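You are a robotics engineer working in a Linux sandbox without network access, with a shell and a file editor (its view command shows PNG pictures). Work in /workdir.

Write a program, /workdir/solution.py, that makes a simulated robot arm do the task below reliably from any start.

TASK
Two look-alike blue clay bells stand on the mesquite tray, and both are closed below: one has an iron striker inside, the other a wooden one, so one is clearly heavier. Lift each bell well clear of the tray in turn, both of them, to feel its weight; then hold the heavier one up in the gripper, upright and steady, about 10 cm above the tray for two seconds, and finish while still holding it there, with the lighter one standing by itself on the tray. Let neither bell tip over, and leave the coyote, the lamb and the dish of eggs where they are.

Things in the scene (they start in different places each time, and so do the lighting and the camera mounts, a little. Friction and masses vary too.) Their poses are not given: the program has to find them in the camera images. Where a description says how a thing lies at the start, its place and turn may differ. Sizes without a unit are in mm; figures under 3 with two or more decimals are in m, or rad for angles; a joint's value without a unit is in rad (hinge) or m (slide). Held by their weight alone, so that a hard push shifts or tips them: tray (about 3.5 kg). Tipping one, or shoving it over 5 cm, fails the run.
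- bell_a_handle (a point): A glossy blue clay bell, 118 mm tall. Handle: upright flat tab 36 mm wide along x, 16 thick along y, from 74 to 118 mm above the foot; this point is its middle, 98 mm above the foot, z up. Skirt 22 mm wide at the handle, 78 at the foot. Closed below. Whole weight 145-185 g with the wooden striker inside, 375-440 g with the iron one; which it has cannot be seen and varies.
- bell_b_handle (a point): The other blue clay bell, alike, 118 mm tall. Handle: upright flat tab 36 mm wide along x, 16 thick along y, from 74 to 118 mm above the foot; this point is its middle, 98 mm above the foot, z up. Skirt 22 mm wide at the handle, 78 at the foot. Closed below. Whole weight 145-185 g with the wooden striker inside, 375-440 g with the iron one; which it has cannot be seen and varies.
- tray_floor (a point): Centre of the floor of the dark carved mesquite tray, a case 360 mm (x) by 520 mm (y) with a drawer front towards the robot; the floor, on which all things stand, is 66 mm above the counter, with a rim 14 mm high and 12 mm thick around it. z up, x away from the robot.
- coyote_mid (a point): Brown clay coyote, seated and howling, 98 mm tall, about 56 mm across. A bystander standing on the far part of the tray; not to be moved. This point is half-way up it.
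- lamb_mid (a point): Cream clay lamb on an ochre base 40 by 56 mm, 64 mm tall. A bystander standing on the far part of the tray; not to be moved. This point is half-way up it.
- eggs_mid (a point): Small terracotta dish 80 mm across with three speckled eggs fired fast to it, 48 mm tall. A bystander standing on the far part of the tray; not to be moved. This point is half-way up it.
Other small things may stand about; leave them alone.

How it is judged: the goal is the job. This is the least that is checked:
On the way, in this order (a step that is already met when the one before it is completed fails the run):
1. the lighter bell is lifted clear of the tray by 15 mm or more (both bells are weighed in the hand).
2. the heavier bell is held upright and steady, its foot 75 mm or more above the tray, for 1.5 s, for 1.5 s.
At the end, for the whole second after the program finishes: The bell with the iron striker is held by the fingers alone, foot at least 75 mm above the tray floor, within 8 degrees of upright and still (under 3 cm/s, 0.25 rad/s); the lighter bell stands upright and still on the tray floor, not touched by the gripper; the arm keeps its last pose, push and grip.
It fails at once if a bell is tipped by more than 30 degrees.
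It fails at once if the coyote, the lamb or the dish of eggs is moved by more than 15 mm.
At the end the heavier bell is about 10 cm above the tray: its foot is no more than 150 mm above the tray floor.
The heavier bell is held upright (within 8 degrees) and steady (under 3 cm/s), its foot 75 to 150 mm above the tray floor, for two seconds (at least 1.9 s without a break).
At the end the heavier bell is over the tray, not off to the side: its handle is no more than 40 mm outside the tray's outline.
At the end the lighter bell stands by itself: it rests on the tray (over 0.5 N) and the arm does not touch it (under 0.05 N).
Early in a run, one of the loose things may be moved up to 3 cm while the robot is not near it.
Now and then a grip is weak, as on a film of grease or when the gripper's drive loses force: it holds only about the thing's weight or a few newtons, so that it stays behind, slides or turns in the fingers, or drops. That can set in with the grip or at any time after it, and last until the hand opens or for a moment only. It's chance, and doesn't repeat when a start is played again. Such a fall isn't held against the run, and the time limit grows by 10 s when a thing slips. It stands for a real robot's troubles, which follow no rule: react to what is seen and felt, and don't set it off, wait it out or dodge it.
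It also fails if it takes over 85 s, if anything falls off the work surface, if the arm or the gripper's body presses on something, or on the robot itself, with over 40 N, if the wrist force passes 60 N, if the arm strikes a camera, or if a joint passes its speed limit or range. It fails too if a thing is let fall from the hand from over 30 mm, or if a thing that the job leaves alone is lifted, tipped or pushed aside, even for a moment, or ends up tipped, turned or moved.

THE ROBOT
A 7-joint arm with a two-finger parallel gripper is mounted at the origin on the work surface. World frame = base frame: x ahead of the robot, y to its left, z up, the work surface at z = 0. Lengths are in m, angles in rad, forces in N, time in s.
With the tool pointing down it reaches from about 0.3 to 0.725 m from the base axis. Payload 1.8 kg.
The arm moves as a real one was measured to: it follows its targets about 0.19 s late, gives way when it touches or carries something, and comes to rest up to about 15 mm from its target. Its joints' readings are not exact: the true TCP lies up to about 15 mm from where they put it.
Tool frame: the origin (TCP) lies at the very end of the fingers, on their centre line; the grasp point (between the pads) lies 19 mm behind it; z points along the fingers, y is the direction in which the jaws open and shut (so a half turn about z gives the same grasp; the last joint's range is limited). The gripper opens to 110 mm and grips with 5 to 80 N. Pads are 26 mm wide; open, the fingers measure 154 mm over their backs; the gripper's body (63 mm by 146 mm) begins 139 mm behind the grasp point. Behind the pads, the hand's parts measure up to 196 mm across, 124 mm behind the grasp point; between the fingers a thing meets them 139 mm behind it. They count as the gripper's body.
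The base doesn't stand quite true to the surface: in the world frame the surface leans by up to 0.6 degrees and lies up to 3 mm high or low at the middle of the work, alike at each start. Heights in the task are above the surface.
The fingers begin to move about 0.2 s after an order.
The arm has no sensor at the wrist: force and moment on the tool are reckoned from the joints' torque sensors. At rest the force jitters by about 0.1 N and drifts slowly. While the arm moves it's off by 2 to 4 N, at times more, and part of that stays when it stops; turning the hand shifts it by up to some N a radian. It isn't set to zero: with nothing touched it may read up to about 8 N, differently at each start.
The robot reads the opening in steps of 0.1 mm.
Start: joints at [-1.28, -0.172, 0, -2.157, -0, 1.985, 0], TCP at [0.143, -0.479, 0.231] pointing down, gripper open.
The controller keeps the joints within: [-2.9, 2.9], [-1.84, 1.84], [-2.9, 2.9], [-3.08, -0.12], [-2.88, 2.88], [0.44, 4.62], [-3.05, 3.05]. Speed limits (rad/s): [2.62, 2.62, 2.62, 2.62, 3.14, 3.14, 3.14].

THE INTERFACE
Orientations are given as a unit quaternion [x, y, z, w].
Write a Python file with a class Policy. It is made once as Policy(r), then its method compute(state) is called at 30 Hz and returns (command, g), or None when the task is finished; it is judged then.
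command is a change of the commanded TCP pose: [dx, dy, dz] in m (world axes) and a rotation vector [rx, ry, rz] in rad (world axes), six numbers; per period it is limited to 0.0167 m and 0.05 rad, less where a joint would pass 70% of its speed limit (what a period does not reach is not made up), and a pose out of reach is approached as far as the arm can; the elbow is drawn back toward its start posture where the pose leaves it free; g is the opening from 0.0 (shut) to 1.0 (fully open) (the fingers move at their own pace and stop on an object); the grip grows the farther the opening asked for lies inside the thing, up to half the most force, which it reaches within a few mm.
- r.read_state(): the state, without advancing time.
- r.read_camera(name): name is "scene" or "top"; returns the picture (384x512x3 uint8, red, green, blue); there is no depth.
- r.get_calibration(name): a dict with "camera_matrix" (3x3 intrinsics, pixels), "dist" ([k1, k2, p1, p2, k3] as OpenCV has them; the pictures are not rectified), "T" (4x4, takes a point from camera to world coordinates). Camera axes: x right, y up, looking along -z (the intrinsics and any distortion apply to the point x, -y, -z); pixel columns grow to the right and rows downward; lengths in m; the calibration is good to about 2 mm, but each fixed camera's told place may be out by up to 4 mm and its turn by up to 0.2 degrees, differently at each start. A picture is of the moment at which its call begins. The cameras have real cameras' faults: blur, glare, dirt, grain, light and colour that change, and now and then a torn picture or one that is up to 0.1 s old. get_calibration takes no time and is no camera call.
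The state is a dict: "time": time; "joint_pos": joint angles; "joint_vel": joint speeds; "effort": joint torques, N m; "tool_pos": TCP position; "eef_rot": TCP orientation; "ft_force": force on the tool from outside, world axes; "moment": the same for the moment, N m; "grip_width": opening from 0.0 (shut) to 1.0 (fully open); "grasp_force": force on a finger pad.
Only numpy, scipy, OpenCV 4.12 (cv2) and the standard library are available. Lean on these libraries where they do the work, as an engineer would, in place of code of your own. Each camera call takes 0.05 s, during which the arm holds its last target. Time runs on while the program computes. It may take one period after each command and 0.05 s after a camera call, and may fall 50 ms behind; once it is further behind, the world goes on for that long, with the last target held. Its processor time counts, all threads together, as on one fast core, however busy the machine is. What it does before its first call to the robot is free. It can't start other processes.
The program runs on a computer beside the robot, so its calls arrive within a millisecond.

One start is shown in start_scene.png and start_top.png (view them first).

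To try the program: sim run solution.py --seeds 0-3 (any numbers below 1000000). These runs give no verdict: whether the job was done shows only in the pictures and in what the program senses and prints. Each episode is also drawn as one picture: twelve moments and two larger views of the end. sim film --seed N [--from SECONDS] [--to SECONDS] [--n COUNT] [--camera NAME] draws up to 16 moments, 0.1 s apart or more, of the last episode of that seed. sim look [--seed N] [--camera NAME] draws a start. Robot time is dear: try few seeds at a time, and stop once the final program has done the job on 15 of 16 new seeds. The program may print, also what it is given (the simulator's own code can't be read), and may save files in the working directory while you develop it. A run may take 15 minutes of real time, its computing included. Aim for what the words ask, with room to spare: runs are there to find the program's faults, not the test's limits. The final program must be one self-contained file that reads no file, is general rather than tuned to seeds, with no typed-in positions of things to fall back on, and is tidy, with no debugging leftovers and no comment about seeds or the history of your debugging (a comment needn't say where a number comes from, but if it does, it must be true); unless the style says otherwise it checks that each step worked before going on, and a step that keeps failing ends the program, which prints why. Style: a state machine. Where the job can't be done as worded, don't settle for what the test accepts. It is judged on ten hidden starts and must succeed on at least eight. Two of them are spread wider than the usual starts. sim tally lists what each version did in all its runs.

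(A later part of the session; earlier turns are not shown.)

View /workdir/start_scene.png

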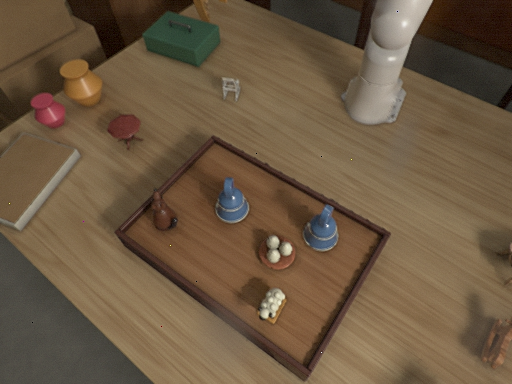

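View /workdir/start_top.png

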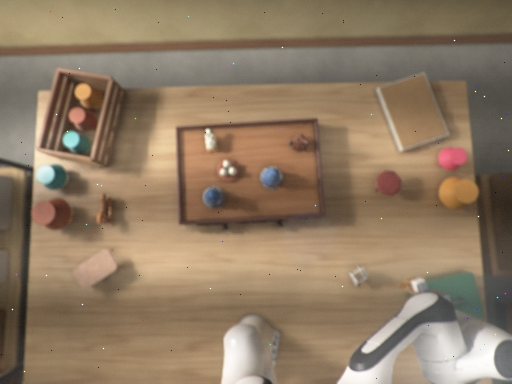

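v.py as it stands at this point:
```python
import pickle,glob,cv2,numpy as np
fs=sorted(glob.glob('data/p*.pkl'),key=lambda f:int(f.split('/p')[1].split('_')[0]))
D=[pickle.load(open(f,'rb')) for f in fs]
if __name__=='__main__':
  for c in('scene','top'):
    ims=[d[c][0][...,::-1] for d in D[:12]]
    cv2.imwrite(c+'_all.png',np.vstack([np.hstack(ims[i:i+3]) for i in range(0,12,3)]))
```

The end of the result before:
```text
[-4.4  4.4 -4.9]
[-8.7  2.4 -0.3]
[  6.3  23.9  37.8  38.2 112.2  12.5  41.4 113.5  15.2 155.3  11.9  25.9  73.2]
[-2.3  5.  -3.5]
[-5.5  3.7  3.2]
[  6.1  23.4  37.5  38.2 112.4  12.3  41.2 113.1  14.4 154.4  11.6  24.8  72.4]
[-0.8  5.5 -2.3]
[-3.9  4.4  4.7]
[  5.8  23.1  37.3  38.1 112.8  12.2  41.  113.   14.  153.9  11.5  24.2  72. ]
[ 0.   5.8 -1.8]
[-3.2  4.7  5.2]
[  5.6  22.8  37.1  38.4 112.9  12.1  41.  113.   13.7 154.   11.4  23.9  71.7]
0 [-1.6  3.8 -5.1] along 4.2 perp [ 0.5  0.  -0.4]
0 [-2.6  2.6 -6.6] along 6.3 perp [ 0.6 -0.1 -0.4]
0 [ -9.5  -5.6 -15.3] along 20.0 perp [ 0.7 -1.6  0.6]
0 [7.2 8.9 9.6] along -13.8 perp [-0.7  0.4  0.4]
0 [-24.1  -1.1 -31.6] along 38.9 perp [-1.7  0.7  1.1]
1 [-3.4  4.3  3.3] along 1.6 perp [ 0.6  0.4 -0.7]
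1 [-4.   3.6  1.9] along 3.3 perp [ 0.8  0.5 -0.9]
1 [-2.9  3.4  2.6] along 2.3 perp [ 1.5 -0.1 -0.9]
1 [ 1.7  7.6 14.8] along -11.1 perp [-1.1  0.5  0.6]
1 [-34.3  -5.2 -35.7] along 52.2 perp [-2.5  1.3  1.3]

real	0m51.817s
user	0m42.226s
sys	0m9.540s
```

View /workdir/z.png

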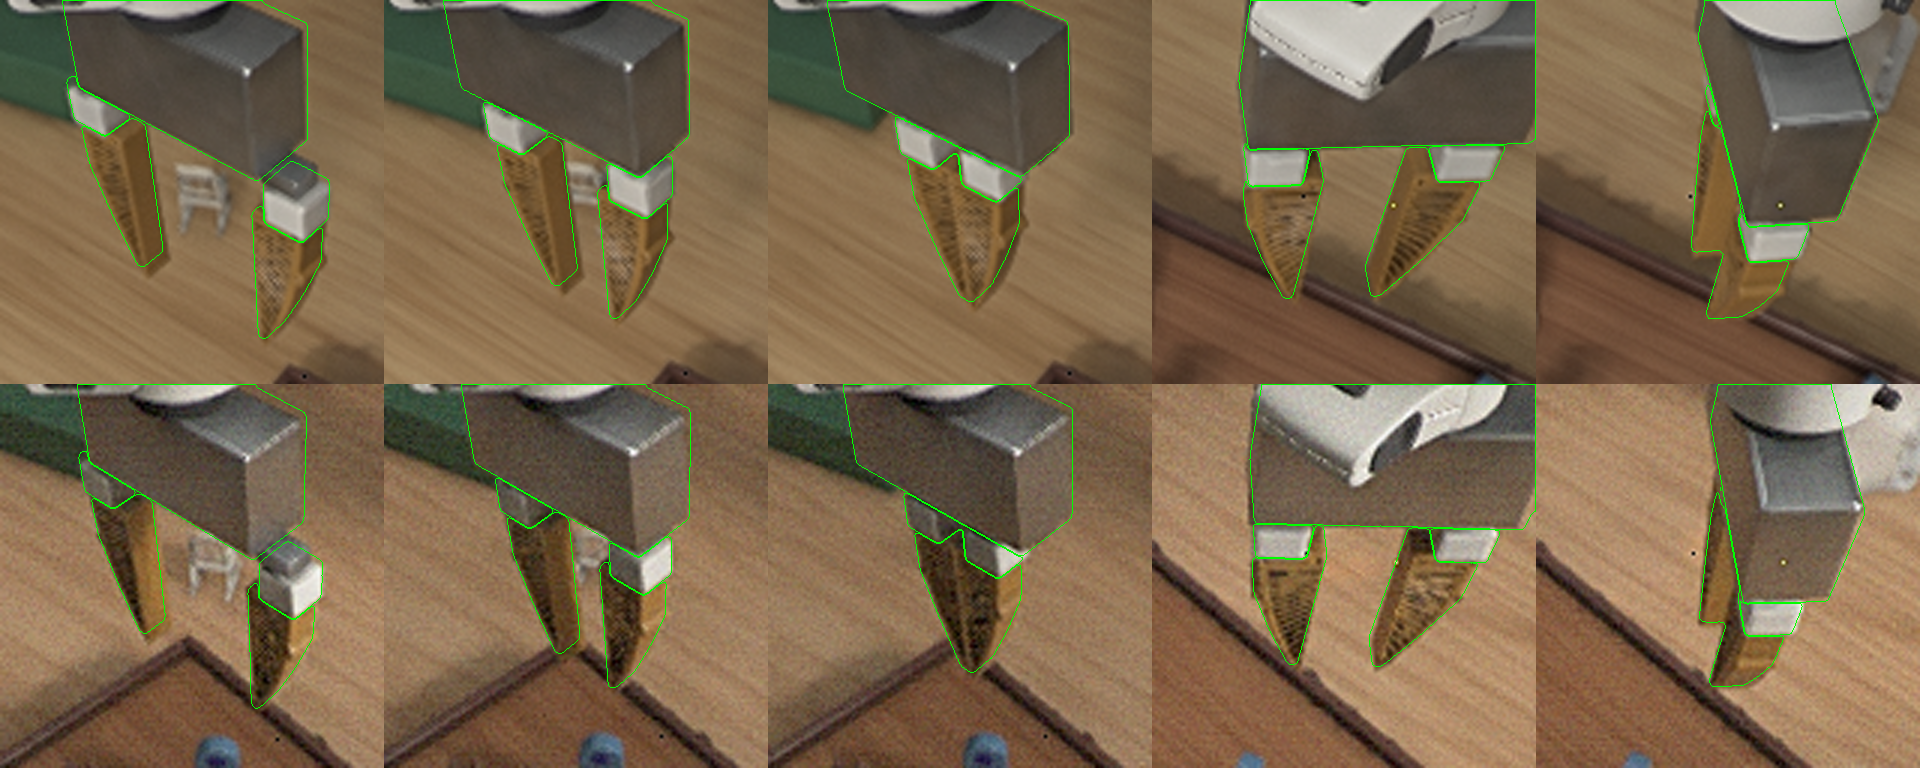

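```bash
cd /workdir; cat > solution.py <<'E'
"""Weigh two look-alike bells in the hand and hold the heavier one up over the tray.

The scene camera finds the bells and the true place of the fingers by matching outline
models to its pictures. Each bell is weighed against the empty hand at the same pose.
"""
from collections import deque
from dataclasses import dataclass, field

import cv2
import numpy as np
from scipy.optimize import least_squares
from scipy.spatial.transform import Rotation

cv2.setNumThreads(1)

RATE = 30                  # control periods per second
LAG = 6                    # periods by which the arm trails its target
STROKE = 0.110             # full opening of the gripper
UP = np.array([0.0, 0.0, 1.0])

FLOOR = 0.066              # tray floor above the counter
HANDLE_THICKNESS = 0.016
GRIP_HEIGHT = 0.085        # fingertips above the foot of a gripped bell
TRAVEL_Z = FLOOR + 0.175   # fingertips well above everything on the tray
WEIGH_LIFT = 0.045
SHOW_LIFT = 0.103
BOB = 0.010                # the hand bobs this far above and below the weighing height
OPENING = 0.060            # finger gap on the way down round a handle
STANDOFF = 0.060           # the hand waits this far behind a bell, as the camera sees it
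SIGHT_AZIMUTH = -0.5       # where the arm pauses on its way in to show the camera its hand

CONTACT_FORCE = 9.0
FIRM_GRIP = 20.0
SLIP_SHIFT = 0.004         # movement of a held bell, across the line of sight, that is a slip
CREEP_SHIFT = 0.002        # the same, over the final hold
HOLD_TIME = 2.6
MAX_TRIES = 4

BELL_MATCH = 0.55          # share of the picture's variance that a model has to explain
HAND_MATCH = 0.35


# ---------------------------------------------------------------- outline models
# A model is a list of (corner points of a convex part, colour label), in drawing order.

ANGLES = np.linspace(0, 2 * np.pi, 24, endpoint=False)


def lathe(*profile):
    """Points on the circles (radius, height), given in mm."""
    return np.vstack([np.c_[r * np.cos(ANGLES), r * np.sin(ANGLES), np.full(len(ANGLES), z)]
                      for r, z in profile]) / 1000


def prism(outline, half_width):
    """Points of an outline (y, distance behind the TCP) drawn out along x, given in mm."""
    return np.array([(x, y, -z) for y, z in outline for x in (-half_width, half_width)]) / 1000


BLUE, CREAM, PURPLE = range(3)
TAB = np.array([(x, y, z) for y in (-8, 8) for x, z in
                [(-18, 74), (18, 74)] + [(18 * np.cos(a), 100 + 18 * np.sin(a))
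                                         for a in ANGLES[:13]]]) / 1000
MARK = np.c_[7.5 * np.cos(ANGLES), np.full(len(ANGLES), 8), 101.5 + 5 * np.sin(ANGLES)] / 1000
BELL = [(lathe((40, 0), (40, 2)), CREAM),
        (lathe((35, 2), (24, 36)), BLUE),
        (lathe((32, 36), (32, 37)), CREAM),
        (lathe((25, 37), (27, 50), (21.5, 61), (17, 69), (11, 74)), BLUE),
        (TAB, BLUE)]

ORANGE, WHITE, GREY = range(3)
FINGER = prism([(0, 0), (3, 0), (23, 42), (37, 80), (38.5, 117), (0, 117)], 12)
MOUNT = prism([(12, 117), (41, 117), (12, 147), (41, 147)], 14)
BODY = prism([(-72, 158), (72, 158), (-72, 234), (72, 234)], 24)


def bell_model(foot, rot, eye):
    facing = np.sign((eye - foot) @ rot.apply([0, 1, 0]))
    parts = BELL + [(MARK * [1, facing, 1], PURPLE)]
    return [(foot + rot.apply(points), label) for points, label in parts]


def hand_model(tcp, rot, gap, eye):
    near = np.sign((eye - tcp) @ rot.apply([0, 1, 0]))
    parts = [((points + [0, gap / 2, 0]) * [1, side, 1], label)
             for side in (-near, near) for points, label in ((FINGER, ORANGE), (MOUNT, WHITE))]
    return [(tcp + rot.apply(points), label) for points, label in parts + [(BODY, GREY)]]


def about_z(angle):
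    return Rotation.from_rotvec(angle * UP)


def azimuth(point):
    return np.arctan2(point[1], point[0])


def pointing_down(yaw, place):
    """Tool pointing down with its x along yaw or against it, whichever twists the wrist less."""
    twist = (yaw - azimuth(place) + np.pi / 2) % np.pi - np.pi / 2
    return about_z(azimuth(place) + twist) * Rotation.from_quat([1, 0, 0, 0])


# ---------------------------------------------------------------- vision

class Camera:
    """The scene camera. Pictures are reduced to two colour ratios, which shadows hardly change."""

    def __init__(self, robot):
        self.robot = robot
        calibration = robot.get_calibration("scene")
        self.matrix = np.array(calibration["camera_matrix"], float)
        self.dist = np.array(calibration["dist"], float)
        pose = np.array(calibration["T"], float)
        self.eye = pose[:3, 3]
        self.axes = pose[:3, :3] * [1, -1, -1]

    def picture(self, frames=3):
        """Blueness and greenness of the median of some frames."""
        rgb = np.median([self.robot.read_camera("scene") for _ in range(frames)], axis=0)
        r, g, b = cv2.split(rgb.astype(np.float32) + 4)
        return np.dstack([b - r, 2 * g - r - b]) / (r + g + b)[..., None]

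    def project(self, points):
        local = (np.atleast_2d(points) - self.eye) @ self.axes
        return cv2.projectPoints(local, np.zeros(3), np.zeros(3), self.matrix, self.dist)[0][:, 0]

    def ray(self, pixel):
        x, y = cv2.undistortPoints(np.array([[pixel]], float), self.matrix, self.dist)[0, 0]
        direction = self.axes @ [x, y, 1]
        return direction / np.linalg.norm(direction)

    def at_height(self, pixel, z):
        ray = self.ray(pixel)
        return self.eye + ray * (z - self.eye[2]) / ray[2]

    def displacement(self, point, shift):
        """The move across the line of sight that shifts a point's image by so many pixels."""
        ray = self.ray(self.project(point)[0] + shift)
        return self.eye + ray * np.linalg.norm(point - self.eye) - point


class Window:
    """The part of a picture round some points, to which models are matched."""

    def __init__(self, camera, picture, points, margin):
        self.camera = camera
        pixels = camera.project(points)
        limit = np.array(picture.shape[1::-1])
        self.origin = np.clip(pixels.min(0) - margin, 0, limit - 8).astype(int)
        self.end = np.clip(pixels.max(0) + margin, self.origin + 8, limit).astype(int)
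        self.size = tuple(int(n) for n in self.end - self.origin)
        self.seen = self.crop(picture)
        self.behind = np.zeros_like(self.seen)
        self.used = np.ones(self.seen.shape[:2], bool)

    def crop(self, picture):
        return picture[self.origin[1]:self.end[1], self.origin[0]:self.end[0]]

    def draw(self, model, shift=(0, 0), fine=4):
        """How much of each pixel each of the model's three colours covers."""
        canvas = np.zeros((self.size[1] * fine, self.size[0] * fine, 3), np.uint8)
        for points, label in model:
            pixels = (self.camera.project(points) + shift - self.origin + 0.5) * fine - 0.5
            hull = cv2.convexHull((16 * pixels).astype(np.int32))
            cv2.fillConvexPoly(canvas, hull, [255 * (label == i) for i in range(3)], shift=4)
        cover = cv2.resize(canvas, self.size, interpolation=cv2.INTER_AREA)
        return cv2.GaussianBlur(cover.astype(np.float32) / 255, (0, 0), 0.8)

    def near(self, model, pixels):
        outline = (self.draw(model, fine=1).sum(2) > 0.3).astype(np.uint8)
        disc = cv2.getStructuringElement(cv2.MORPH_ELLIPSE, (2 * pixels + 1,) * 2)
        return cv2.dilate(outline, disc) > 0

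    def misfit(self, cover):
        """What is left of the picture once the model's colours are fitted to it."""
        cover = cover[self.used]
        bare = 1 - cover.sum(1, keepdims=True)
        basis = np.c_[cover, bare].astype(float)
        values = self.seen[self.used] - bare * self.behind[self.used]
        colours = np.linalg.solve(basis.T @ basis + 1e-2 * np.eye(4), basis.T @ values)
        return (values - basis @ colours).ravel()

    def cost(self, cover):
        return np.sum(self.misfit(cover) ** 2)

    def align(self, model, reach):
        """The pixel shift that best lays the model on the picture, and how well it matches."""
        if self.used.sum() < 200:
            return np.zeros(2), 0.0
        cover = self.draw(model)

        def moved(shift):
            return cv2.warpAffine(cover, np.c_[np.eye(2), shift], self.size,
                                  borderMode=cv2.BORDER_REPLICATE)

        def jacobian(shift):
            return np.transpose([self.misfit(moved(shift + d)) - self.misfit(moved(shift - d))
                                 for d in 0.5 * np.eye(2)])

        steps = np.arange(-reach, reach + 1, 4.0)
        start = min(((u, v) for u in steps for v in steps), key=lambda s: self.cost(moved(s)))
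        fit = least_squares(lambda s: self.misfit(moved(s)), start, jacobian, method="lm",
                            ftol=1e-4, max_nfev=10)
        return fit.x, 1 - 2 * fit.cost / self.cost(0 * cover)


@dataclass
class Bell:
    foot: np.ndarray
    yaw: float
    tares: list = field(default_factory=list)
    loads: list = field(default_factory=list)

    @property
    def weight(self):
        return np.mean(self.tares) - np.mean(self.loads)


def corners(model):
    return np.vstack([points for points, _ in model])


def blue_pixels(picture):
    smooth = cv2.GaussianBlur(picture, (0, 0), 1.2)
    return (smooth[..., 0] > -0.02) & (smooth[..., 1] < 0.12)


def fit_bell(camera, picture, foot, hand):
    """Refine a rough place into a standing bell's place and turn; returns (match, bell)."""
    def model(yaw):
        return bell_model(foot, about_z(yaw), camera.eye)

    yaw, match = 0.0, 0.0
    for reach, turns in ((8, np.radians(np.arange(-90, 90, 10))),
                         (0, np.radians(np.arange(-8, 9, 4)))):
        window = Window(camera, picture, corners(model(yaw)), reach + 6)
        window.used = window.near(model(yaw), reach + 6) & ~window.near(hand, 3)
        shift, match = window.align(model(yaw), reach)
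        if match <= 0:
            break
        middle = camera.project(foot + 0.04 * UP)[0]
        foot = camera.at_height(middle + shift, FLOOR + 0.04) - 0.04 * UP
        yaw = min(yaw + turns, key=lambda turn: window.cost(window.draw(model(turn))))
    return match, Bell(foot, yaw)


def find_bells(camera, picture, hand, around=None):
    """The standing bells within the arm's reach, or near a given place; best match first."""
    smooth = cv2.GaussianBlur(picture, (0, 0), 2.5)
    blueness = np.where(smooth[..., 1] < 0.15, smooth[..., 0], -1)
    peaks = (blueness == cv2.dilate(blueness, np.ones((25, 25)))) & (blueness > -0.05)
    found = []
    for v, u in sorted(zip(*np.nonzero(peaks)), key=lambda peak: -blueness[peak]):
        foot = camera.at_height((u, v), FLOOR + 0.055) - 0.055 * UP
        if not (0.28 < np.hypot(*foot[:2]) < 0.75 and abs(azimuth(foot)) < 1.0):
            continue
        if around is not None and np.linalg.norm(foot - around) > 0.09:
            continue
        if any(np.linalg.norm(foot - bell.foot) < 0.06 for _, bell in found):
            continue
        match, bell = fit_bell(camera, picture, foot, hand)
        if match > BELL_MATCH:
            found.append((match, bell))
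    return [bell for _, bell in sorted(found, key=lambda item: -item[0])]


class HandEye:
    """Where the camera sees the TCP, less where the joints put it.

    The offset is one part fixed in the world and one that turns with the arm. A sighting
    measures it only across the line of sight; sightings at different azimuths give the depth.
    """

    def __init__(self):
        self.rows = [np.diag(1 / np.array([0.003] * 3 + [0.007] * 3))]
        self.values = [np.zeros(6)]
        self.latest = np.zeros(3)

    @staticmethod
    def basis(place):
        return np.c_[np.eye(3), about_z(azimuth(place)).as_matrix()]

    def fitted(self, place):
        terms = np.linalg.lstsq(np.vstack(self.rows), np.concatenate(self.values), rcond=None)[0]
        return self.basis(place) @ terms

    def offset(self, place):
        return self.fitted(place) + self.latest

    def add(self, place, offset, ray, noise=0.0015):
        across = np.eye(3) - np.outer(ray, ray)
        self.rows.append(across @ self.basis(place) / noise)
        self.values.append(across @ offset / noise)
        self.latest = across @ (offset - self.fitted(place))


# ---------------------------------------------------------------- motion

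class Arm:
    """Smooth moves, as generators of commands, with a slow trim against friction and sag."""

    def __init__(self, state):
        self.forces = deque(maxlen=4)
        self.update(state)
        self.goal, self.goal_rot = self.pos.copy(), self.rot
        self.sent, self.sent_rot = self.goal.copy(), self.rot
        self.trim, self.trim_rot = np.zeros(3), np.zeros(3)
        self.past = deque([(self.goal, self.goal_rot)] * LAG, maxlen=LAG)
        self.opening = STROKE

    def update(self, state):
        self.time = state["time"]
        self.pos = np.array(state["tool_pos"])
        self.rot = Rotation.from_quat(state["eef_rot"])
        self.gap = state["grip_width"] * STROKE
        self.grip = state["grasp_force"]
        self.forces.append(state["ft_force"][2])

    @property
    def force(self):
        """Upward force on the tool, lightly smoothed."""
        return np.mean(self.forces)

    def step(self, gain=(0, 0, 0)):
        """One period toward the goal; gain is the trim's rate per second along x, y and z."""
        due, due_rot = self.past[0]
        self.past.append((self.goal, self.goal_rot))
        gain = np.array(gain) / RATE
        self.trim = np.clip(self.trim + gain * np.clip(due - self.pos, -0.005, 0.005), -0.02, 0.02)
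        turn = np.clip((due_rot * self.rot.inv()).as_rotvec(), -0.02, 0.02)
        self.trim_rot = np.clip(self.trim_rot + 0.5 * gain[0] * turn, -0.04, 0.04)
        target = self.goal + self.trim
        target_rot = Rotation.from_rotvec(self.trim_rot) * self.goal_rot
        command = np.r_[target - self.sent, (target_rot * self.sent_rot.inv()).as_rotvec()]
        self.sent, self.sent_rot = target, target_rot
        return command

    def move(self, goal, rot=None, speed=0.2, gain=(1.5, 1.5, 0), stop=None):
        """A straight move at the given mean speed; returns False if stop() cut it short."""
        start, start_rot = self.goal, self.goal_rot
        turn = np.zeros(3) if rot is None else (rot * start_rot.inv()).as_rotvec()
        duration = max(0.4, np.linalg.norm(goal - start) / speed, np.linalg.norm(turn) / 0.75)
        for phase in np.linspace(0, np.pi, int(duration * RATE) + 1)[1:]:
            if stop and stop():
                return False
            share = (1 - np.cos(phase)) / 2
            self.goal = start + share * (goal - start)
            self.goal_rot = Rotation.from_rotvec(share * turn) * start_rot
            yield self.step(gain)
        return True

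    def wait(self, duration, stop=None):
        """Keep the target; returns False if stop() cut the wait short."""
        for _ in range(round(duration * RATE)):
            if stop and stop():
                return False
            yield self.step()
        return True

    def settle(self, tolerance=0.0015, timeout=1.5, stop=None):
        """Trim until the joints' reading is at the goal; returns False if stop() cut in."""
        for period in range(round(timeout * RATE)):
            if stop and stop():
                return False
            if period >= LAG and np.abs(self.goal - self.pos).max() < tolerance:
                break
            yield self.step((2.5, 2.5, 2.5))
        return True

    def halt(self):
        """Drop the rest of a vertical move and stay at the present height."""
        self.goal = np.r_[self.goal[:2], max(self.pos[2], self.goal[2] - 0.01)]


# ---------------------------------------------------------------- the task

class Failure(Exception):
    """A step has failed too often."""


class Policy:
    """A state machine. Each state yields commands and returns the state to run next."""

    def __init__(self, robot):
        self.camera = Camera(robot)
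        self.hand_eye = HandEye()
        self.arm = None
        self.machine = self.run()
        self.failures = {}
        self.background = None
        self.bells = []
        self.bell = None         # the bell being worked on
        self.chosen = None       # the heavier bell, once that is known
        self.grip_pos = None     # TCP reading at which the bell was taken
        self.in_hand = None      # the bell's foot and turn in the tool frame
        self.slid = np.zeros(3)  # how far the held bell was last seen from there

    def compute(self, state):
        if self.arm is None:
            self.arm = Arm(state)
        self.arm.update(state)
        command = next(self.machine, None)
        return None if command is None else (command, self.arm.opening / STROKE)

    def run(self):
        state = self.survey
        try:
            while state:
                state = yield from state()
        except Failure as failure:
            print(f"Giving up: {failure}.")

    def setback(self, reason):
        """Count a failed check; one that keeps failing ends the program."""
        self.failures[reason] = self.failures.get(reason, 0) + 1
        if self.failures[reason] >= MAX_TRIES:
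            raise Failure(f"{reason} ({MAX_TRIES} times)")
        print(f"{self.arm.time:.1f} s: {reason}; trying again.")

    # ------------------------------------------------------------ sensing

    def tcp(self):
        return self.arm.pos + self.hand_eye.offset(self.arm.pos)

    def hand(self):
        return hand_model(self.tcp(), self.arm.rot, self.arm.gap, self.camera.eye)

    def above_bell(self, lift):
        """The TCP reading that grips the bell when its foot is this high above the tray."""
        place = self.bell.foot + (GRIP_HEIGHT + lift) * UP
        return place - self.hand_eye.offset(place)

    def sight_hand(self, picture):
        """Find the fingers in the picture and update the hand-eye offset."""
        hand, tcp = self.hand(), self.tcp()
        window = Window(self.camera, picture, corners(hand[:-1]), 14)
        window.behind = window.crop(self.background)
        bells = (window.behind[..., 0] > 0.08) | (window.seen[..., 0] > 0.08)
        window.used = window.near(hand[:-1], 14) & ~bells
        shift, match = window.align(hand, 12)
        middle = tcp + 0.06 * UP
        offset = tcp + self.camera.displacement(middle, shift) - self.arm.pos
        if match < HAND_MATCH or np.linalg.norm(offset) > 0.03:
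            return False
        self.hand_eye.add(self.arm.pos, offset, self.camera.ray(self.camera.project(middle)[0]))
        return True

    def held_bell_shift(self, frames):
        """How far the bell is seen from its place in the hand; None if it is not seen there."""
        foot = self.tcp() + self.arm.rot.apply(self.in_hand[0])
        model = bell_model(foot, self.arm.rot * self.in_hand[1], self.camera.eye)
        window = Window(self.camera, self.camera.picture(frames), corners(model), 8)
        window.used = window.near(model, 8) & ~window.near(self.hand(), 2)
        shift, match = window.align(model, 0)
        return self.camera.displacement(foot + 0.03 * UP, shift) if match > BELL_MATCH else None

    def hand_empty(self):
        return self.arm.gap < HANDLE_THICKNESS / 2

    def grip_failing(self):
        return self.arm.grip < FIRM_GRIP or self.arm.gap < HANDLE_THICKNESS - 0.004

    def still_held(self):
        """Whether the grip is firm and the bell where it was taken; a bad picture is retaken."""
        for frames in (1, 3):
            if self.grip_failing():
                return False
            shift = self.held_bell_shift(frames)
            if shift is not None and np.linalg.norm(shift) < SLIP_SHIFT:
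                self.slid = shift
                return True
        return False

    def mean_force(self, middle, stop=None):
        """Mean vertical force while the hand bobs, which averages out the joints' friction."""
        samples = []
        for phase in np.linspace(0, 4 * np.pi, 4 * RATE + 1)[1:]:
            if stop and stop():
                return None
            self.arm.goal = middle + BOB * np.sin(phase) * UP
            yield self.arm.step()
            samples.append(self.arm.forces[-1])
        return np.mean(samples)

    # ------------------------------------------------------------ states

    def survey(self):
        """Find both bells while the arm is out of the way."""
        self.background = self.camera.picture(5)
        bells = find_bells(self.camera, self.background, self.hand())
        if len(bells) < 2:
            self.setback("the two bells are not both seen")
            yield from self.arm.wait(0.5)
            return self.survey
        self.bells = sorted(bells[:2], key=lambda bell: -azimuth(bell.foot))
        self.bell = self.bells[0]
        return self.show_hand

    def show_hand(self):
        """Take a first sighting of the fingers, from another side than the later ones."""
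        reach = np.mean([np.hypot(*bell.foot[:2]) for bell in self.bells])
        tries = self.failures.get("the hand is not seen", 0)
        place = about_z(SIGHT_AZIMUTH + 0.1 * tries).apply([reach, 0, TRAVEL_Z])
        self.arm.opening = OPENING
        yield from self.arm.move(place, pointing_down(azimuth(place) + 0.4, place), speed=0.25)
        yield from self.arm.wait(0.5)
        if not self.sight_hand(self.camera.picture()):
            self.setback("the hand is not seen")
            return self.show_hand
        return self.approach

    def approach(self):
        """Wait just behind the bell, and look at both it and the fingers afresh."""
        away = (self.bell.foot - self.camera.eye) * [1, 1, 0]
        place = self.bell.foot + STANDOFF * away / np.linalg.norm(away)
        place[2] = TRAVEL_Z
        yield from self.arm.move(place, pointing_down(self.bell.yaw, self.bell.foot), speed=0.22)
        yield from self.arm.wait(0.5)
        picture = self.camera.picture()
        if not self.sight_hand(picture):
            self.setback("the hand is not seen near the bell")
            return self.approach
        seen = find_bells(self.camera, picture, self.hand(), around=self.bell.foot)
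        if not seen:
            self.setback("the bell is not seen standing on the tray")
            return self.approach
        bell = min(seen, key=lambda bell: np.linalg.norm(bell.foot - self.bell.foot))
        self.bell.foot, self.bell.yaw = bell.foot, bell.yaw
        yield from self.arm.move(self.above_bell(WEIGH_LIFT + BOB),
                                 pointing_down(bell.yaw, bell.foot), speed=0.1)
        return self.descend if self.chosen else self.tare

    def tare(self):
        """Read the force on the empty hand at the pose where the bell will be weighed."""
        middle = self.above_bell(WEIGH_LIFT)
        yield from self.arm.move(middle)
        yield from self.arm.settle()
        self.bell.tares.append((yield from self.mean_force(middle)))
        return self.descend

    def descend(self):
        """Lower the open fingers round the handle."""
        yield from self.arm.settle()
        free = self.arm.force

        def touching():
            return self.arm.force - free > CONTACT_FORCE

        if not ((yield from self.arm.move(self.above_bell(0), speed=0.05, stop=touching))
                and (yield from self.arm.settle(stop=touching))):
            self.setback("the fingers met something on the way down")
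            return self.retreat
        return self.grasp

    def grasp(self):
        """Close on the handle, and note where the bell then sits in the hand."""
        self.arm.opening = 0.0
        yield from self.arm.wait(2.0, stop=lambda: self.arm.grip > FIRM_GRIP)
        yield from self.arm.wait(0.4)
        if self.grip_failing() or self.arm.gap > HANDLE_THICKNESS + 0.004:
            self.setback("the fingers have no firm grip on the flats of the handle")
            return self.release
        self.grip_pos = self.arm.pos.copy()
        to_tool = self.arm.rot.inv()
        turn = to_tool * about_z(self.bell.yaw)
        self.in_hand = (to_tool.apply(self.bell.foot - self.tcp()), turn)
        shift = self.held_bell_shift(3)
        if shift is None:
            self.setback("the bell is not seen between the fingers")
            return self.release
        self.in_hand = (self.in_hand[0] + to_tool.apply(shift), turn)
        return self.lift

    def lift(self):
        """Lift the bell clear of the tray and see that it came along."""
        if not ((yield from self.arm.move(self.grip_pos + WEIGH_LIFT * UP, speed=0.05,
                                          stop=self.grip_failing))
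                and (yield from self.arm.settle(stop=self.grip_failing))
                and self.still_held()):
            return self.slipped
        return self.raise_up if self.chosen else self.weigh

    def weigh(self):
        """Feel the bell's weight, and choose the heavier once both are known."""
        load = yield from self.mean_force(self.grip_pos + WEIGH_LIFT * UP, self.grip_failing)
        yield from self.arm.wait(0.3, stop=self.grip_failing)
        if load is None or not self.still_held():
            return self.slipped
        self.bell.loads.append(load)
        print(f"{self.arm.time:.1f} s: bell {self.index()} weighs {self.bell.weight:.2f} N.")
        if all(bell.loads for bell in self.bells):
            self.chosen = max(self.bells, key=lambda bell: bell.weight)
        return self.raise_up if self.chosen is self.bell else self.set_down

    def index(self):
        return 1 + (self.bell is self.bells[1])

    def slipped(self):
        """Stop at once; the bell is put down if it is still between the fingers."""
        self.arm.halt()
        yield self.arm.step()
        self.setback("the bell slipped in the fingers")
        return self.set_down

    def set_down(self):
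        """Lower the bell until the tray carries it."""
        hanging = self.arm.force

        def ended():
            return self.hand_empty() or self.arm.force - hanging > CONTACT_FORCE

        for lift, speed in ((0.008, 0.05), (-0.001, 0.02)):
            if not (yield from self.arm.move(self.grip_pos + lift * UP, speed=speed, stop=ended)):
                break
        else:
            yield from self.arm.settle(stop=ended)
        if ended():
            self.arm.halt()
        return self.release

    def release(self):
        self.arm.opening = OPENING
        if (yield from self.arm.wait(2.0, stop=lambda: self.arm.gap > OPENING - 0.01)):
            self.setback("the fingers do not open")
            return self.release
        return self.retreat

    def retreat(self):
        """Rise clear of the bell and pick the one to take next."""
        yield from self.arm.move(np.r_[self.arm.goal[:2], TRAVEL_Z], speed=0.11)
        self.bell = self.chosen or min(self.bells, key=lambda bell: len(bell.loads))
        return self.approach

    def raise_up(self):
        if not (yield from self.arm.move(self.grip_pos + SHOW_LIFT * UP, speed=0.05,
                                         stop=self.grip_failing)):
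            return self.slipped
        yield from self.arm.settle(tolerance=0.003, stop=self.grip_failing)
        yield from self.arm.wait(0.3, stop=self.grip_failing)
        return self.hold

    def hold(self):
        """Keep still, and finish once the bell has stayed put for long enough."""
        if not self.still_held():
            return self.slipped
        first, end = self.slid, self.arm.time + HOLD_TIME
        while self.arm.time < end:
            yield from self.arm.wait(0.1, stop=self.grip_failing)
            if not self.still_held():
                return self.slipped
        if np.linalg.norm(self.slid - first) > CREEP_SHIFT:
            self.setback("the bell did not keep still")
            return self.hold
        print(f"{self.arm.time:.1f} s: holding bell {self.index()}, the heavier one.")
        return None
E
cat > hook.py <<'E'

# ---- development logging
import pickle, os, time as _t
_P=Policy; _al=Window.align; LOG=dict(st=[],al=[],pics=[],ev=[])
def _align(s,model,reach):
    r=_al(s,model,reach); LOG['al'].append((CUR[0],CUR[1],len(model),reach,r[0],r[1],int(s.used.sum()))); return r
Window.align=_align; CUR=['',0]
class _R:
    def __init__(s,r): s.r=r
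    def get_calibration(s,n): LOG['cal']=s.r.get_calibration(n); return LOG['cal']
    def read_camera(s,n):
        im=s.r.read_camera(n); LOG['pics'].append((CUR[0],CUR[1],im)); return im
class Policy(_P):
    def __init__(s,r): super().__init__(_R(r))
    def run(s):
        state=s.survey
        try:
            while state:
                CUR[0]=state.__name__; a=s.arm
                LOG['ev'].append(dict(n=CUR[0],t=a.time,pos=a.pos,err=a.pos-a.goal,gap=a.gap,grip=a.grip,off=s.hand_eye.offset(a.pos),slid=s.slid,bell=None if s.bell is None else np.r_[s.bell.foot[:2],s.bell.yaw]))
                state=yield from state()
        except Failure as f: print('Giving up',f)
    def compute(s,st):
        CUR[1]=st['time']; c=super().compute(st)
        LOG['st'].append(dict(st,n=CUR[0],goal=s.arm.goal,sent=s.arm.sent))
        if c is None or (st['time']>82 and 'done' not in LOG):
            LOG['done']=1; f='logs/%d.pkl'%os.getpid(); pickle.dump(LOG,open(f,'wb')); print(f)
        return c
E
mkdir -p logs; cat > tperc.py <<'E'
from v import *
import solution as S,time
class R:
    def __init__(s,d): s.d=d;s.i=0
    def get_calibration(s,n): return s.d['scene_cal']
    def read_camera(s,n): s.i+=1; return s.d['scene'][s.i%5]
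fb=S.fit_bell
def f(*a):
    r=fb(*a); print('   ',round(r[0],2),(r[1].foot*1e3).round(1),round(np.degrees(r[1].yaw)),(np.linalg.norm(a[2]-r[1].foot)*1e3).round()); return r
S.fit_bell=f
for d in D:
    c=S.Camera(R(d));t=time.time();p=c.picture(5);t1=time.time()
    b=S.find_bells(c,p,S.hand_model(d['st']['tool_pos'],S.Rotation.from_quat(d['st']['eef_rot']),.11,c.eye));print(len(b),t1-t,time.time()-t1)
E
OMP_NUM_THREADS=1 python tperc.py
```

```text
    0.92 [ 479.3 -118.2   66. ] -46 33.0
    0.91 [534.3 116.2  66. ] 28 18.0
2 0.082733154296875 0.29074788093566895
    0.96 [433.1 237.5  66. ] 8 17.0
    0.96 [489.  -45.8  66. ] 20 17.0
    0.32 [617.3 328.9  66. ] -64 13.0
2 0.06029033660888672 0.3498063087463379
    0.94 [472.4 -67.1  66. ] -50 29.0
    0.93 [529.4 176.6  66. ] -40 12.0
2 0.036234140396118164 0.2124500274658203
    0.91 [555.5  78.2  66. ] -44 13.0
    0.94 [ 559.9 -145.4   66. ] 10 30.0
2 0.0286405086517334 0.23237133026123047
    0.94 [ 495.9 -205.    66. ] 10 34.0
    0.9 [425.7  73.4  66. ] -20 14.0
2 0.029424428939819336 0.22516202926635742
    0.86 [ 444.7 -105.4   66. ] -24 31.0
    0.87 [454.  62.  66.] -50 25.0
2 0.03497576713562012 0.23123645782470703
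    0.94 [425.4   4.6  66. ] -10 30.0
    0.92 [394.7 298.6  66. ] 14 19.0
2 0.04356122016906738 0.22123217582702637
    0.87 [521.9 213.2  66. ] -6 14.0
    0.9 [481.7 -89.   66. ] 46 19.0
2 0.03789162635803223 0.21653962135314941
    0.92 [488.1 150.8  66. ] 0 15.0
    0.89 [426.2 -84.4  66. ] -4 14.0
2 0.037003517150878906 0.23449468612670898
    0.92 [ 470.9 -129.1   66. ] -44 33.0
    0.91 [520.3 173.6  66. ] 30 18.0
2 0.03405904769897461 0.21159625053405762
    0.93 [ 474.5 -121.5   66. ] 0 32.0
    0.93 [495.3  19.4  66. ] 30 19.0
2 0.03411531448364258 0.21010136604309082
    0.91 [406.5 275.7  66. ] -34 15.0
    0.95 [456.3  -9.4  66. ] 4 18.0
2 0.026034832000732422 0.22925519943237305
```

```bash
cd /workdir; python - <<'E'
import re
s=open('solution.py').read()
s=re.sub(r'def blue_pixels.*?\n\n\n','',s,flags=re.S)
s=s.replace("FLOOR + 0.055) - 0.055 * UP","FLOOR + 0.07) - 0.07 * UP")
open('solution.py','w').write(s)
E
cat > show.py <<'E'
import pickle,sys,numpy as np
np.set_printoptions(precision=1,suppress=True,linewidth=200)
for f in sys.argv[1:]:
    L=pickle.load(open(f,'rb')); print(f)
    for e in L['ev']: print('%-9s %5.1f'%(e['n'],e['t']),'pos',e['pos']*1e3,'err',e['err']*1e3,'gap %.1f grip %.0f'%(e['gap']*1e3,e['grip']),'off',e['off']*1e3,'slid',e['slid']*1e3,None if e['bell'] is None else e['bell']*[1e3,1e3,57.3])
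    print(' '.join('%s:%d:%.2f(%.1f,%.1f)'%(a[0][:4],a[2],a[5],*a[4]) for a in L['al']))
E
cat solution.py hook.py > dev.py; sim run dev.py --seeds 0-1; python show.py logs/*
```

```text
seed 0: ran (50.4 s, 0.38 s of it while the program computed)
  peaks (forces smoothed over 0.04 s; joint_speed as a share of its limit): {'wrist_N': 4.54, 'joint_speed': 0.22}
  printed:
    21.6 s: bell 1 weighs 2.38 N.
    44.6 s: bell 2 weighs 4.63 N.
    49.0 s: holding bell 2, the heavier one.
    logs/12028.pkl
seed 1: ran (61.94 s, 0.68 s of it while the program computed)
  peaks (forces smoothed over 0.04 s; joint_speed as a share of its limit): {'wrist_N': 4.94, 'joint_speed': 0.3}
  printed:
    22.1 s: bell 1 weighs 5.29 N.
    44.4 s: bell 2 weighs 1.87 N.
    60.6 s: holding bell 1, the heavier one.
    logs/12030.pkl
seed 0 drawn, picture: /workdir/pics/film_16_0.png
seed 1 drawn, picture: /workdir/pics/film_16_1.png
2 run
logs/12028.pkl
survey      0.0 pos [ 143.5 -479.4  231.8] err [0. 0. 0.] gap 110.0 grip 0 off [0. 0. 0.] slid [0. 0. 0.] None
show_hand   0.0 pos [ 143.5 -479.4  231.8] err [0. 0. 0.] gap 110.0 grip 0 off [0. 0. 0.] slid [0. 0. 0.] [534.3 116.2  28. ]
approach    2.5 pos [ 458.9 -246.6  236.9] err [ 2.3  2.8 -4.1] gap 60.0 grip 0 off [-3.4  4.7 -1.9] slid [0. 0. 0.] [534.3 116.2  28. ]
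tare        5.6 pos [514.3 110.8 213.8] err [-25.8  -0.9   8.5] gap 60.0 grip 0 off [-5.7  4.6  0.6] slid [0. 0. 0.] [534.3 116.3  28. ]
descend    10.6 pos [546.1 112.9 188.4] err [ 6.   1.2 -6.9] gap 60.0 grip 0 off [-5.7  4.7  0.6] slid [0. 0. 0.] [534.3 116.3  28. ]
grasp      14.5 pos [538.6 111.5 149.4] err [-1.5 -0.2 -1. ] gap 60.0 grip 0 off [-5.7  4.7  0.6] slid [0. 0. 0.] [534.3 116.3  28. ]
lift       15.2 pos [540.7 111.5 150.5] err [ 0.6 -0.3  0.1] gap 14.3 grip 40 off [-5.7  4.7  0.6] slid [0. 0. 0.] [534.3 116.3  28. ]
weigh      17.2 pos [541.2 111.3 194.2] err [ 0.5 -0.2 -1.3] gap 14.3 grip 40 off [-5.7  4.7  0.6] slid [ 0.1  0.8 -0.2] [534.3 116.3  28. ]
set_down   21.6 pos [534.1 109.6 195.9] err [-6.6 -1.8  0.4] gap 14.3 grip 40 off [-5.7  4.7  0.6] slid [ 0.1  0.8 -0.2] [534.3 116.3  28. ]
release    23.6 pos [540.7 111.3 150.8] err [ 0.1 -0.2  1.3] gap 14.3 grip 40 off [-5.7  4.7  0.6] slid [ 0.1  0.8 -0.2] [534.3 116.3  28. ]
retreat    24.0 pos [541.8 111.6 150.9] err [1.1 0.2 1.4] gap 50.2 grip 0 off [-5.7  4.7  0.6] slid [ 0.1  0.8 -0.2] [534.3 116.3  28. ]
approach   24.8 pos [545.9 112.5 223.2] err [  5.2   1.  -17.8] gap 60.0 grip 0 off [-5.7  4.7  0.6] slid [ 0.1  0.8 -0.2] [ 479.3 -118.2  -46. ]
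tare       27.8 pos [ 458.1 -134.4  215.9] err [-23.2 -12.2  11.4] gap 60.0 grip 0 off [-1.5  4.5  1.6] slid [ 0.1  0.8 -0.2] [ 479.6 -117.8  -50. ]
descend    33.3 pos [ 487.1 -121.9  187.7] err [ 5.8  0.3 -6.7] gap 60.0 grip 0 off [-1.7  4.4  1.6] slid [ 0.1  0.8 -0.2] [ 479.6 -117.8  -50. ]
grasp      37.2 pos [ 479.8 -121.7  148. ] err [-1.5  0.5 -1.5] gap 60.0 grip 0 off [-1.6  4.4  1.6] slid [ 0.1  0.8 -0.2] [ 479.6 -117.8  -50. ]
lift       37.9 pos [ 481.6 -121.4  149.1] err [ 0.3  0.9 -0.3] gap 14.0 grip 40 off [-1.7  4.4  1.6] slid [ 0.1  0.8 -0.2] [ 479.6 -117.8  -50. ]
weigh      40.3 pos [ 480.4 -120.8  192.6] err [-1.2  0.6 -1.5] gap 14.0 grip 40 off [-1.7  4.4  1.6] slid [ 0.6  0.6 -0.7] [ 479.6 -117.8  -50. ]
raise_up   44.6 pos [ 475.1 -119.4  194.7] err [-6.5  1.9  0.6] gap 14.0 grip 40 off [-1.7  4.4  1.6] slid [ 0.6  0.8 -0.8] [ 479.6 -117.8  -50. ]
hold       46.3 pos [ 482.  -121.1  252.8] err [0.5 0.3 0.7] gap 14.0 grip 40 off [-1.7  4.4  1.6] slid [ 0.6  0.8 -0.8] [ 479.6 -117.8  -50. ]
surv:6:0.89(0.6,6.4) surv:6:0.92(0.1,-0.0) surv:6:0.86(-1.2,-10.3) surv:6:0.91(0.2,0.0) show:5:0.80(2.7,0.8) appr:5:0.49(1.5,-0.2) appr:6:0.83(-2.1,-10.3) appr:6:0.89(0.2,0.0) gras:6:0.89(1.5,0.8) lift:6:0.87(0.3,0.3) weig:6:0.85(0.2,0.3) appr:5:0.57(-1.3,-0.3) appr:6:0.79(1.6,-8.5) appr:6:0.91(0.2,0.2) gras:6:0.92(0.1,-2.1) lift:6:0.86(0.0,0.4) weig:6:0.84(0.1,0.5) hold:6:0.84(-0.0,0.7) hold:6:0.86(-0.0,0.7) hold:6:0.85(-0.0,0.6) hold:6:0.82(-0.0,0.7) hold:6:0.83(-0.0,0.7) hold:6:0.85(-0.1,0.6) hold:6:0.85(-0.0,0.6) hold:6:0.83(-0.0,0.6) hold:6:0.82(0.1,0.6) hold:6:0.86(-0.1,0.7) hold:6:0.86(-0.0,0.6) hold:6:0.84(0.0,0.7) hold:6:0.85(-0.0,0.7) hold:6:0.83(-0.0,0.7) hold:6:0.85(-0.0,0.7) hold:6:0.86(-0.0,0.6) hold:6:0.85(-0.0,0.6) hold:6:0.83(-0.1,0.7) hold:6:0.83(0.0,0.7)
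logs/12030.pkl
survey      0.0 pos [ 143.5 -479.4  231.7] err [0. 0. 0.] gap 110.0 grip 0 off [0. 0. 0.] slid [0. 0. 0.] None
show_hand   0.0 pos [ 143.5 -479.4  231.7] err [0. 0. 0.] gap 110.0 grip 0 off [0. 0. 0.] slid [0. 0. 0.] [433.2 237.5   8. ]
approach    2.6 pos [ 430.  -232.6  237.3] err [-2.3  3.5 -3.7] gap 60.0 grip 0 off [ 1.6  6.4 -7.5] slid [0. 0. 0.] [433.2 237.5   8. ]
tare        6.4 pos [415.6 233.2 219.3] err [-22.2  -0.2   6.7] gap 60.0 grip 0 off [-4.6  4.3 -6.6] slid [0. 0. 0.] [433.3 237.7   6. ]
descend    11.3 pos [441.5 236.  195.6] err [ 3.6  2.6 -6.9] gap 60.0 grip 0 off [-4.5  4.4 -6.6] slid [0. 0. 0.] [433.3 237.7   6. ]
grasp      14.5 pos [436.4 232.6 156.1] err [-1.5 -0.8 -1.5] gap 60.0 grip 0 off [-4.5  4.4 -6.6] slid [0. 0. 0.] [433.3 237.7   6. ]
lift       15.3 pos [436.7 232.7 156.2] err [-1.2 -0.7 -1.4] gap 14.5 grip 39 off [-4.5  4.4 -6.6] slid [0. 0. 0.] [433.3 237.7   6. ]
weigh      17.7 pos [435.7 232.  199.9] err [-1.  -0.7 -1.3] gap 14.5 grip 39 off [-4.5  4.4 -6.6] slid [ 0.   1.3 -0.1] [433.3 237.7   6. ]
set_down   22.1 pos [431.6 229.9 202.4] err [-5.  -2.8  1.2] gap 14.5 grip 39 off [-4.5  4.4 -6.6] slid [-0.   1.5 -0. ] [433.3 237.7   6. ]
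release    24.2 pos [436.6 232.7 156.5] err [-0.1 -0.   1.3] gap 14.5 grip 39 off [-4.5  4.4 -6.6] slid [-0.   1.5 -0. ] [433.3 237.7   6. ]
retreat    24.6 pos [438.5 233.9 157. ] err [1.8 1.2 1.8] gap 50.2 grip 0 off [-4.5  4.4 -6.6] slid [-0.   1.5 -0. ] [433.3 237.7   6. ]
approach   25.3 pos [442.4 236.1 226.8] err [  5.8   3.3 -14.2] gap 60.0 grip 0 off [-4.5  4.4 -6.6] slid [-0.   1.5 -0. ] [489.1 -45.8  20. ]
tare       28.1 pos [463.8 -62.4 225. ] err [-27.  -10.8  13.3] gap 60.0 grip 0 off [-1.4  5.8 -5.6] slid [-0.   1.5 -0. ] [489.1 -45.8  20. ]
descend    33.4 pos [496.2 -52.3 194.7] err [ 5.5 -0.7 -7. ] gap 60.0 grip 0 off [-1.5  5.8 -5.6] slid [-0.   1.5 -0. ] [489.1 -45.8  20. ]
grasp      37.3 pos [489.3 -51.4 155.2] err [-1.5  0.1 -1.4] gap 60.0 grip 0 off [-1.5  5.8 -5.6] slid [-0.   1.5 -0. ] [489.1 -45.8  20. ]
lift       38.1 pos [491.  -51.7 156.6] err [ 0.3 -0.1  0. ] gap 14.2 grip 40 off [-1.5  5.8 -5.6] slid [-0.   1.5 -0. ] [489.1 -45.8  20. ]
weigh      40.0 pos [490.9 -51.6 200.3] err [-0.1  0.1 -1.3] gap 14.2 grip 40 off [-1.5  5.8 -5.6] slid [ 0.2  0.4 -0.3] [489.1 -45.8  20. ]
set_down   44.4 pos [484.5 -51.  202.4] err [-6.5  0.6  0.8] gap 14.2 grip 40 off [-1.5  5.8 -5.6] slid [ 0.2  0.6 -0.4] [489.1 -45.8  20. ]
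release    46.5 pos [491.  -51.6 156.9] err [0.  0.  1.3] gap 14.2 grip 40 off [-1.5  5.8 -5.6] slid [ 0.2  0.6 -0.4] [489.1 -45.8  20. ]
retreat    46.8 pos [492.1 -51.7 156.9] err [1.  0.  1.3] gap 50.0 grip 0 off [-1.5  5.8 -5.6] slid [ 0.2  0.6 -0.4] [489.1 -45.8  20. ]
approach   47.6 pos [497.  -52.4 221.6] err [  5.9  -0.7 -19.4] gap 60.0 grip 0 off [-1.5  5.8 -5.6] slid [ 0.2  0.6 -0.4] [433.3 237.7   6. ]
descend    50.5 pos [408.8 230.3 219.3] err [-29.2  -3.4   7.1] gap 60.0 grip 0 off [-4.3  4.2 -6.2] slid [ 0.2  0.6 -0.4] [433.8 238.   10. ]
grasp      53.0 pos [439.2 234.4 158.6] err [1.2 0.7 1.3] gap 60.0 grip 0 off [-4.2  4.3 -6.2] slid [ 0.2  0.6 -0.4] [433.8 238.   10. ]
lift       53.7 pos [439. 234. 157.] err [ 1.   0.2 -0.2] gap 14.3 grip 39 off [-4.2  4.3 -6.2] slid [ 0.2  0.6 -0.4] [433.8 238.   10. ]
raise_up   56.2 pos [439.  234.4 200.8] err [-0.   0.4 -1.2] gap 14.3 grip 39 off [-4.2  4.3 -6.2] slid [-0.   1.2 -0. ] [433.8 238.   10. ]
hold       57.9 pos [439.2 233.9 261.4] err [ 0.2 -0.   1.4] gap 14.3 grip 39 off [-4.2  4.3 -6.2] slid [-0.   1.2 -0. ] [433.8 238.   10. ]
surv:6:0.88(9.3,-4.8) surv:6:0.96(-0.1,-0.0) surv:6:0.93(-5.3,-7.6) surv:6:0.96(-0.1,0.0) surv:6:0.26(8.7,-0.6) surv:6:0.32(0.4,-0.2) show:5:0.96(2.1,4.4) appr:5:0.91(-0.0,-1.0) appr:6:0.87(9.2,-4.8) appr:6:0.96(0.0,0.1) gras:6:0.98(0.1,-0.1) lift:6:0.97(0.6,0.4) weig:6:0.97(0.7,0.4) appr:5:0.91(-0.1,-0.6) appr:6:0.93(-5.3,-7.5) appr:6:0.96(-0.1,0.0) gras:6:0.98(1.2,0.3) lift:6:0.96(0.1,0.2) weig:6:0.96(0.1,0.3) appr:5:0.92(-0.0,0.5) appr:6:0.87(9.3,-4.5) appr:6:0.96(0.0,0.0) gras:6:0.98(0.7,0.2) lift:6:0.98(0.5,0.3) hold:6:0.94(1.2,0.5) hold:6:0.94(1.2,0.5) hold:6:0.94(1.2,0.6) hold:6:0.94(1.2,0.6) hold:6:0.94(1.2,0.6) hold:6:0.94(1.2,0.6) hold:6:0.94(1.2,0.6) hold:6:0.94(1.2,0.5) hold:6:0.94(1.2,0.6) hold:6:0.94(1.2,0.6) hold:6:0.94(1.2,0.6) hold:6:0.94(1.2,0.6) hold:6:0.94(1.2,0.6) hold:6:0.94(1.2,0.6) hold:6:0.94(1.2,0.5) hold:6:0.94(1.2,0.6) hold:6:0.94(1.2,0.6) hold:6:0.94(1.2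,0.6) hold:6:0.94(1.2,0.6)
```

View /workdir/pics/film_16_0.png

```bash
cd /workdir; cat > wt.py <<'E'
import pickle,sys,numpy as np,itertools
np.set_printoptions(precision=2,suppress=True,linewidth=200)
for f in sys.argv[1:]:
    L=pickle.load(open(f,'rb')); print(f)
    for n,g in itertools.groupby(L['st'],key=lambda s:s['n']):
        g=list(g)
        if n in('tare','weigh'):
            g=g[-120:] if n=='tare' else g[:120]
            F=np.array([np.r_[s['ft_force'],s['moment']] for s in g]);e=np.array([s['tool_pos']-s['sent'] for s in g])*1e3
            print(n,'F',F.mean(0),'halves',F[:60,2].mean().round(2),F[60:,2].mean().round(2),'sd',F.std(0)[:3],'sag',e[:60].mean(0),e[60:].mean(0))
            if f==sys.argv[1]: print(F[::4,2])
E
python wt.py logs/*
```

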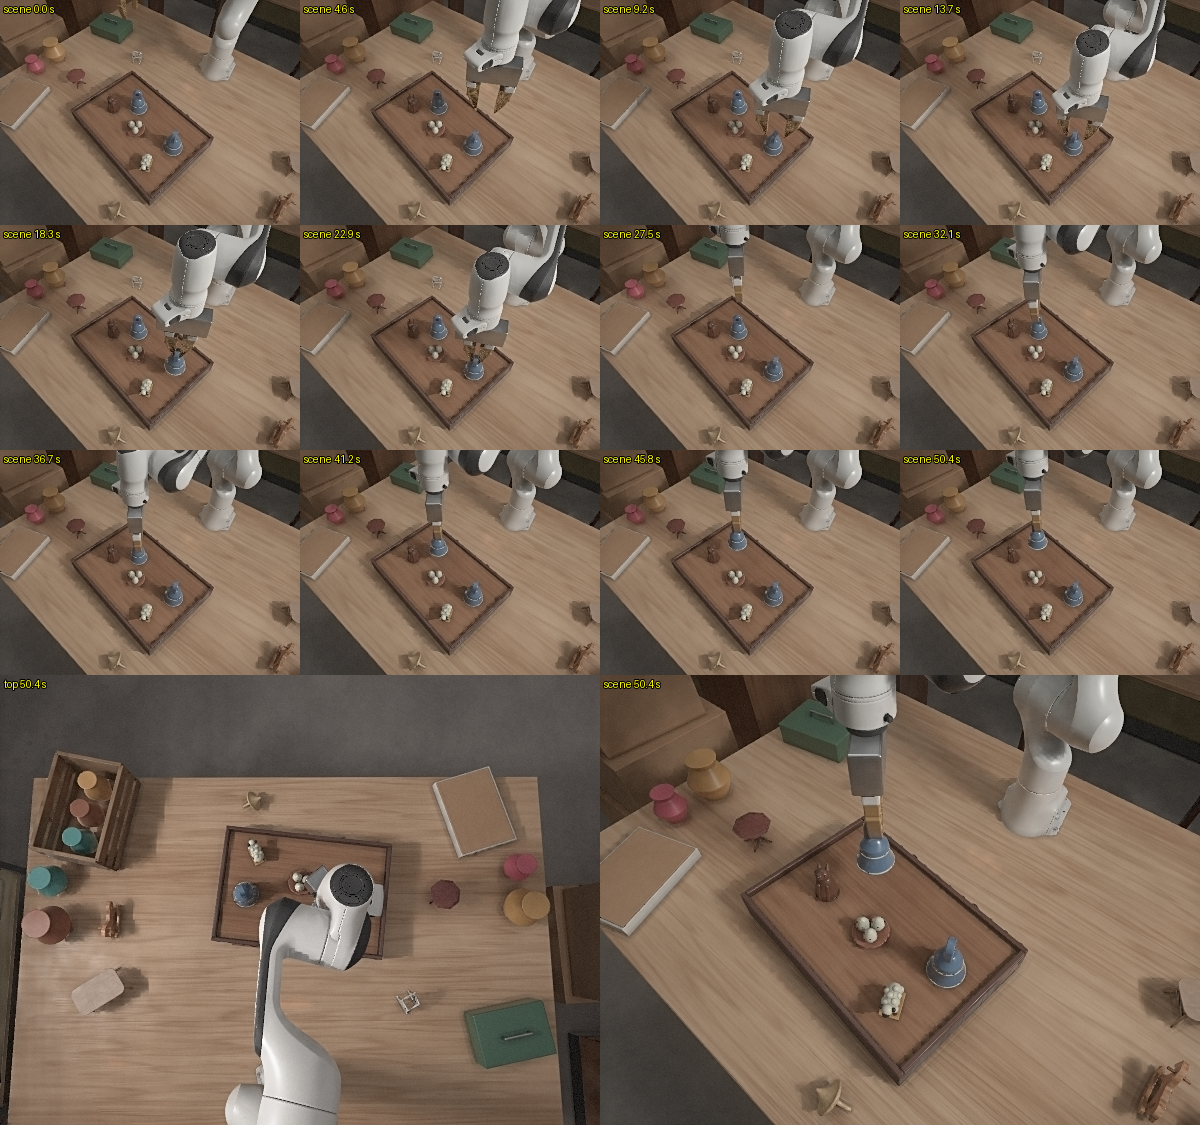

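```text
logs/12028.pkl
tare F [-7.98 -4.9  -4.16 -1.08  1.31  0.48] halves -4.58 -3.74 sd [0.91 0.95 1.1 ] sag [-4.38  3.24 -0.33] [ 0.12  4.09 -2.89]
[-4.65 -5.05 -5.7  -6.05 -4.88 -5.59 -5.97 -5.31 -4.84 -4.55 -4.17 -3.64 -3.36 -2.73 -2.83 -2.75 -3.75 -4.74 -4.9  -5.11 -4.1  -4.59 -4.7  -4.42 -3.26 -1.96 -3.05 -3.25 -2.77 -2.95]
weigh F [-7.6  -4.98 -6.54 -1.11  1.22  0.45] halves -7.26 -5.83 sd [0.83 0.7  1.22] sag [ 0.42  3.28 -6.25] [-0.83  2.98 -6.27]
[-7.26 -7.49 -8.56 -9.95 -7.95 -8.34 -7.95 -8.36 -8.04 -6.01 -4.92 -5.91 -6.23 -6.03 -5.89 -5.88 -7.05 -6.73 -5.53 -5.7  -6.08 -6.08 -6.15 -5.77 -5.95 -5.26 -5.8  -4.65 -5.02 -5.21]
tare F [-1.75  2.74 -3.74  0.4   0.43  0.16] halves -4.12 -3.35 sd [0.81 0.64 1.39] sag [-4.47 -4.58 -0.77] [-0.94 -5.04 -3.06]
[-4.48 -5.56 -6.3  -6.02 -5.32 -5.15 -5.03 -4.57 -4.52 -3.62 -2.96 -2.14 -1.86 -2.27 -2.28 -2.15 -2.95 -3.83 -3.85 -4.57 -4.51 -4.44 -4.58 -4.49 -4.09 -2.86 -2.15 -2.2  -1.7  -1.77]
weigh F [-1.78  3.45 -8.35  0.44  0.44  0.19] halves -8.43 -8.28 sd [0.71 0.83 0.59] sag [ -2.5   -2.41 -10.91] [ -3.5   -2.17 -10.81]
[-9.33 -9.19 -9.25 -8.34 -9.05 -8.23 -8.46 -8.71 -8.39 -8.36 -8.34 -8.01 -7.77 -7.83 -7.98 -7.98 -8.06 -8.01 -9.55 -7.8  -8.75 -8.84 -8.95 -9.03 -7.94 -6.92 -7.15 -7.99 -7.7  -7.79]
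logs/12030.pkl
tare F [ 1.72  3.74 -0.3   0.1  -0.05  0.33] halves -0.08 -0.53 sd [1.05 0.48 0.65] sag [-4.25  1.19 -0.6 ] [-1.11  3.16 -2.86]
weigh F [ 2.15  3.17 -5.61  0.12  0.    0.3 ] halves -5.13 -6.08 sd [0.86 0.85 1.01] sag [ -2.65   1.2  -11.18] [ -3.55   0.79 -11.09]
tare F [ 0.67  5.3  -1.09  0.13  0.1   0.44] halves -1.16 -1.01 sd [0.82 0.6  0.86] sag [-3.42 -4.52 -0.43] [ 0.52 -4.98 -2.74]
weigh F [ 0.91  5.3  -2.94  0.1   0.08  0.44] halves -2.43 -3.44 sd [1.07 0.51 1.25] sag [ 0.41 -4.14 -5.99] [-0.7  -4.08 -5.95]
```

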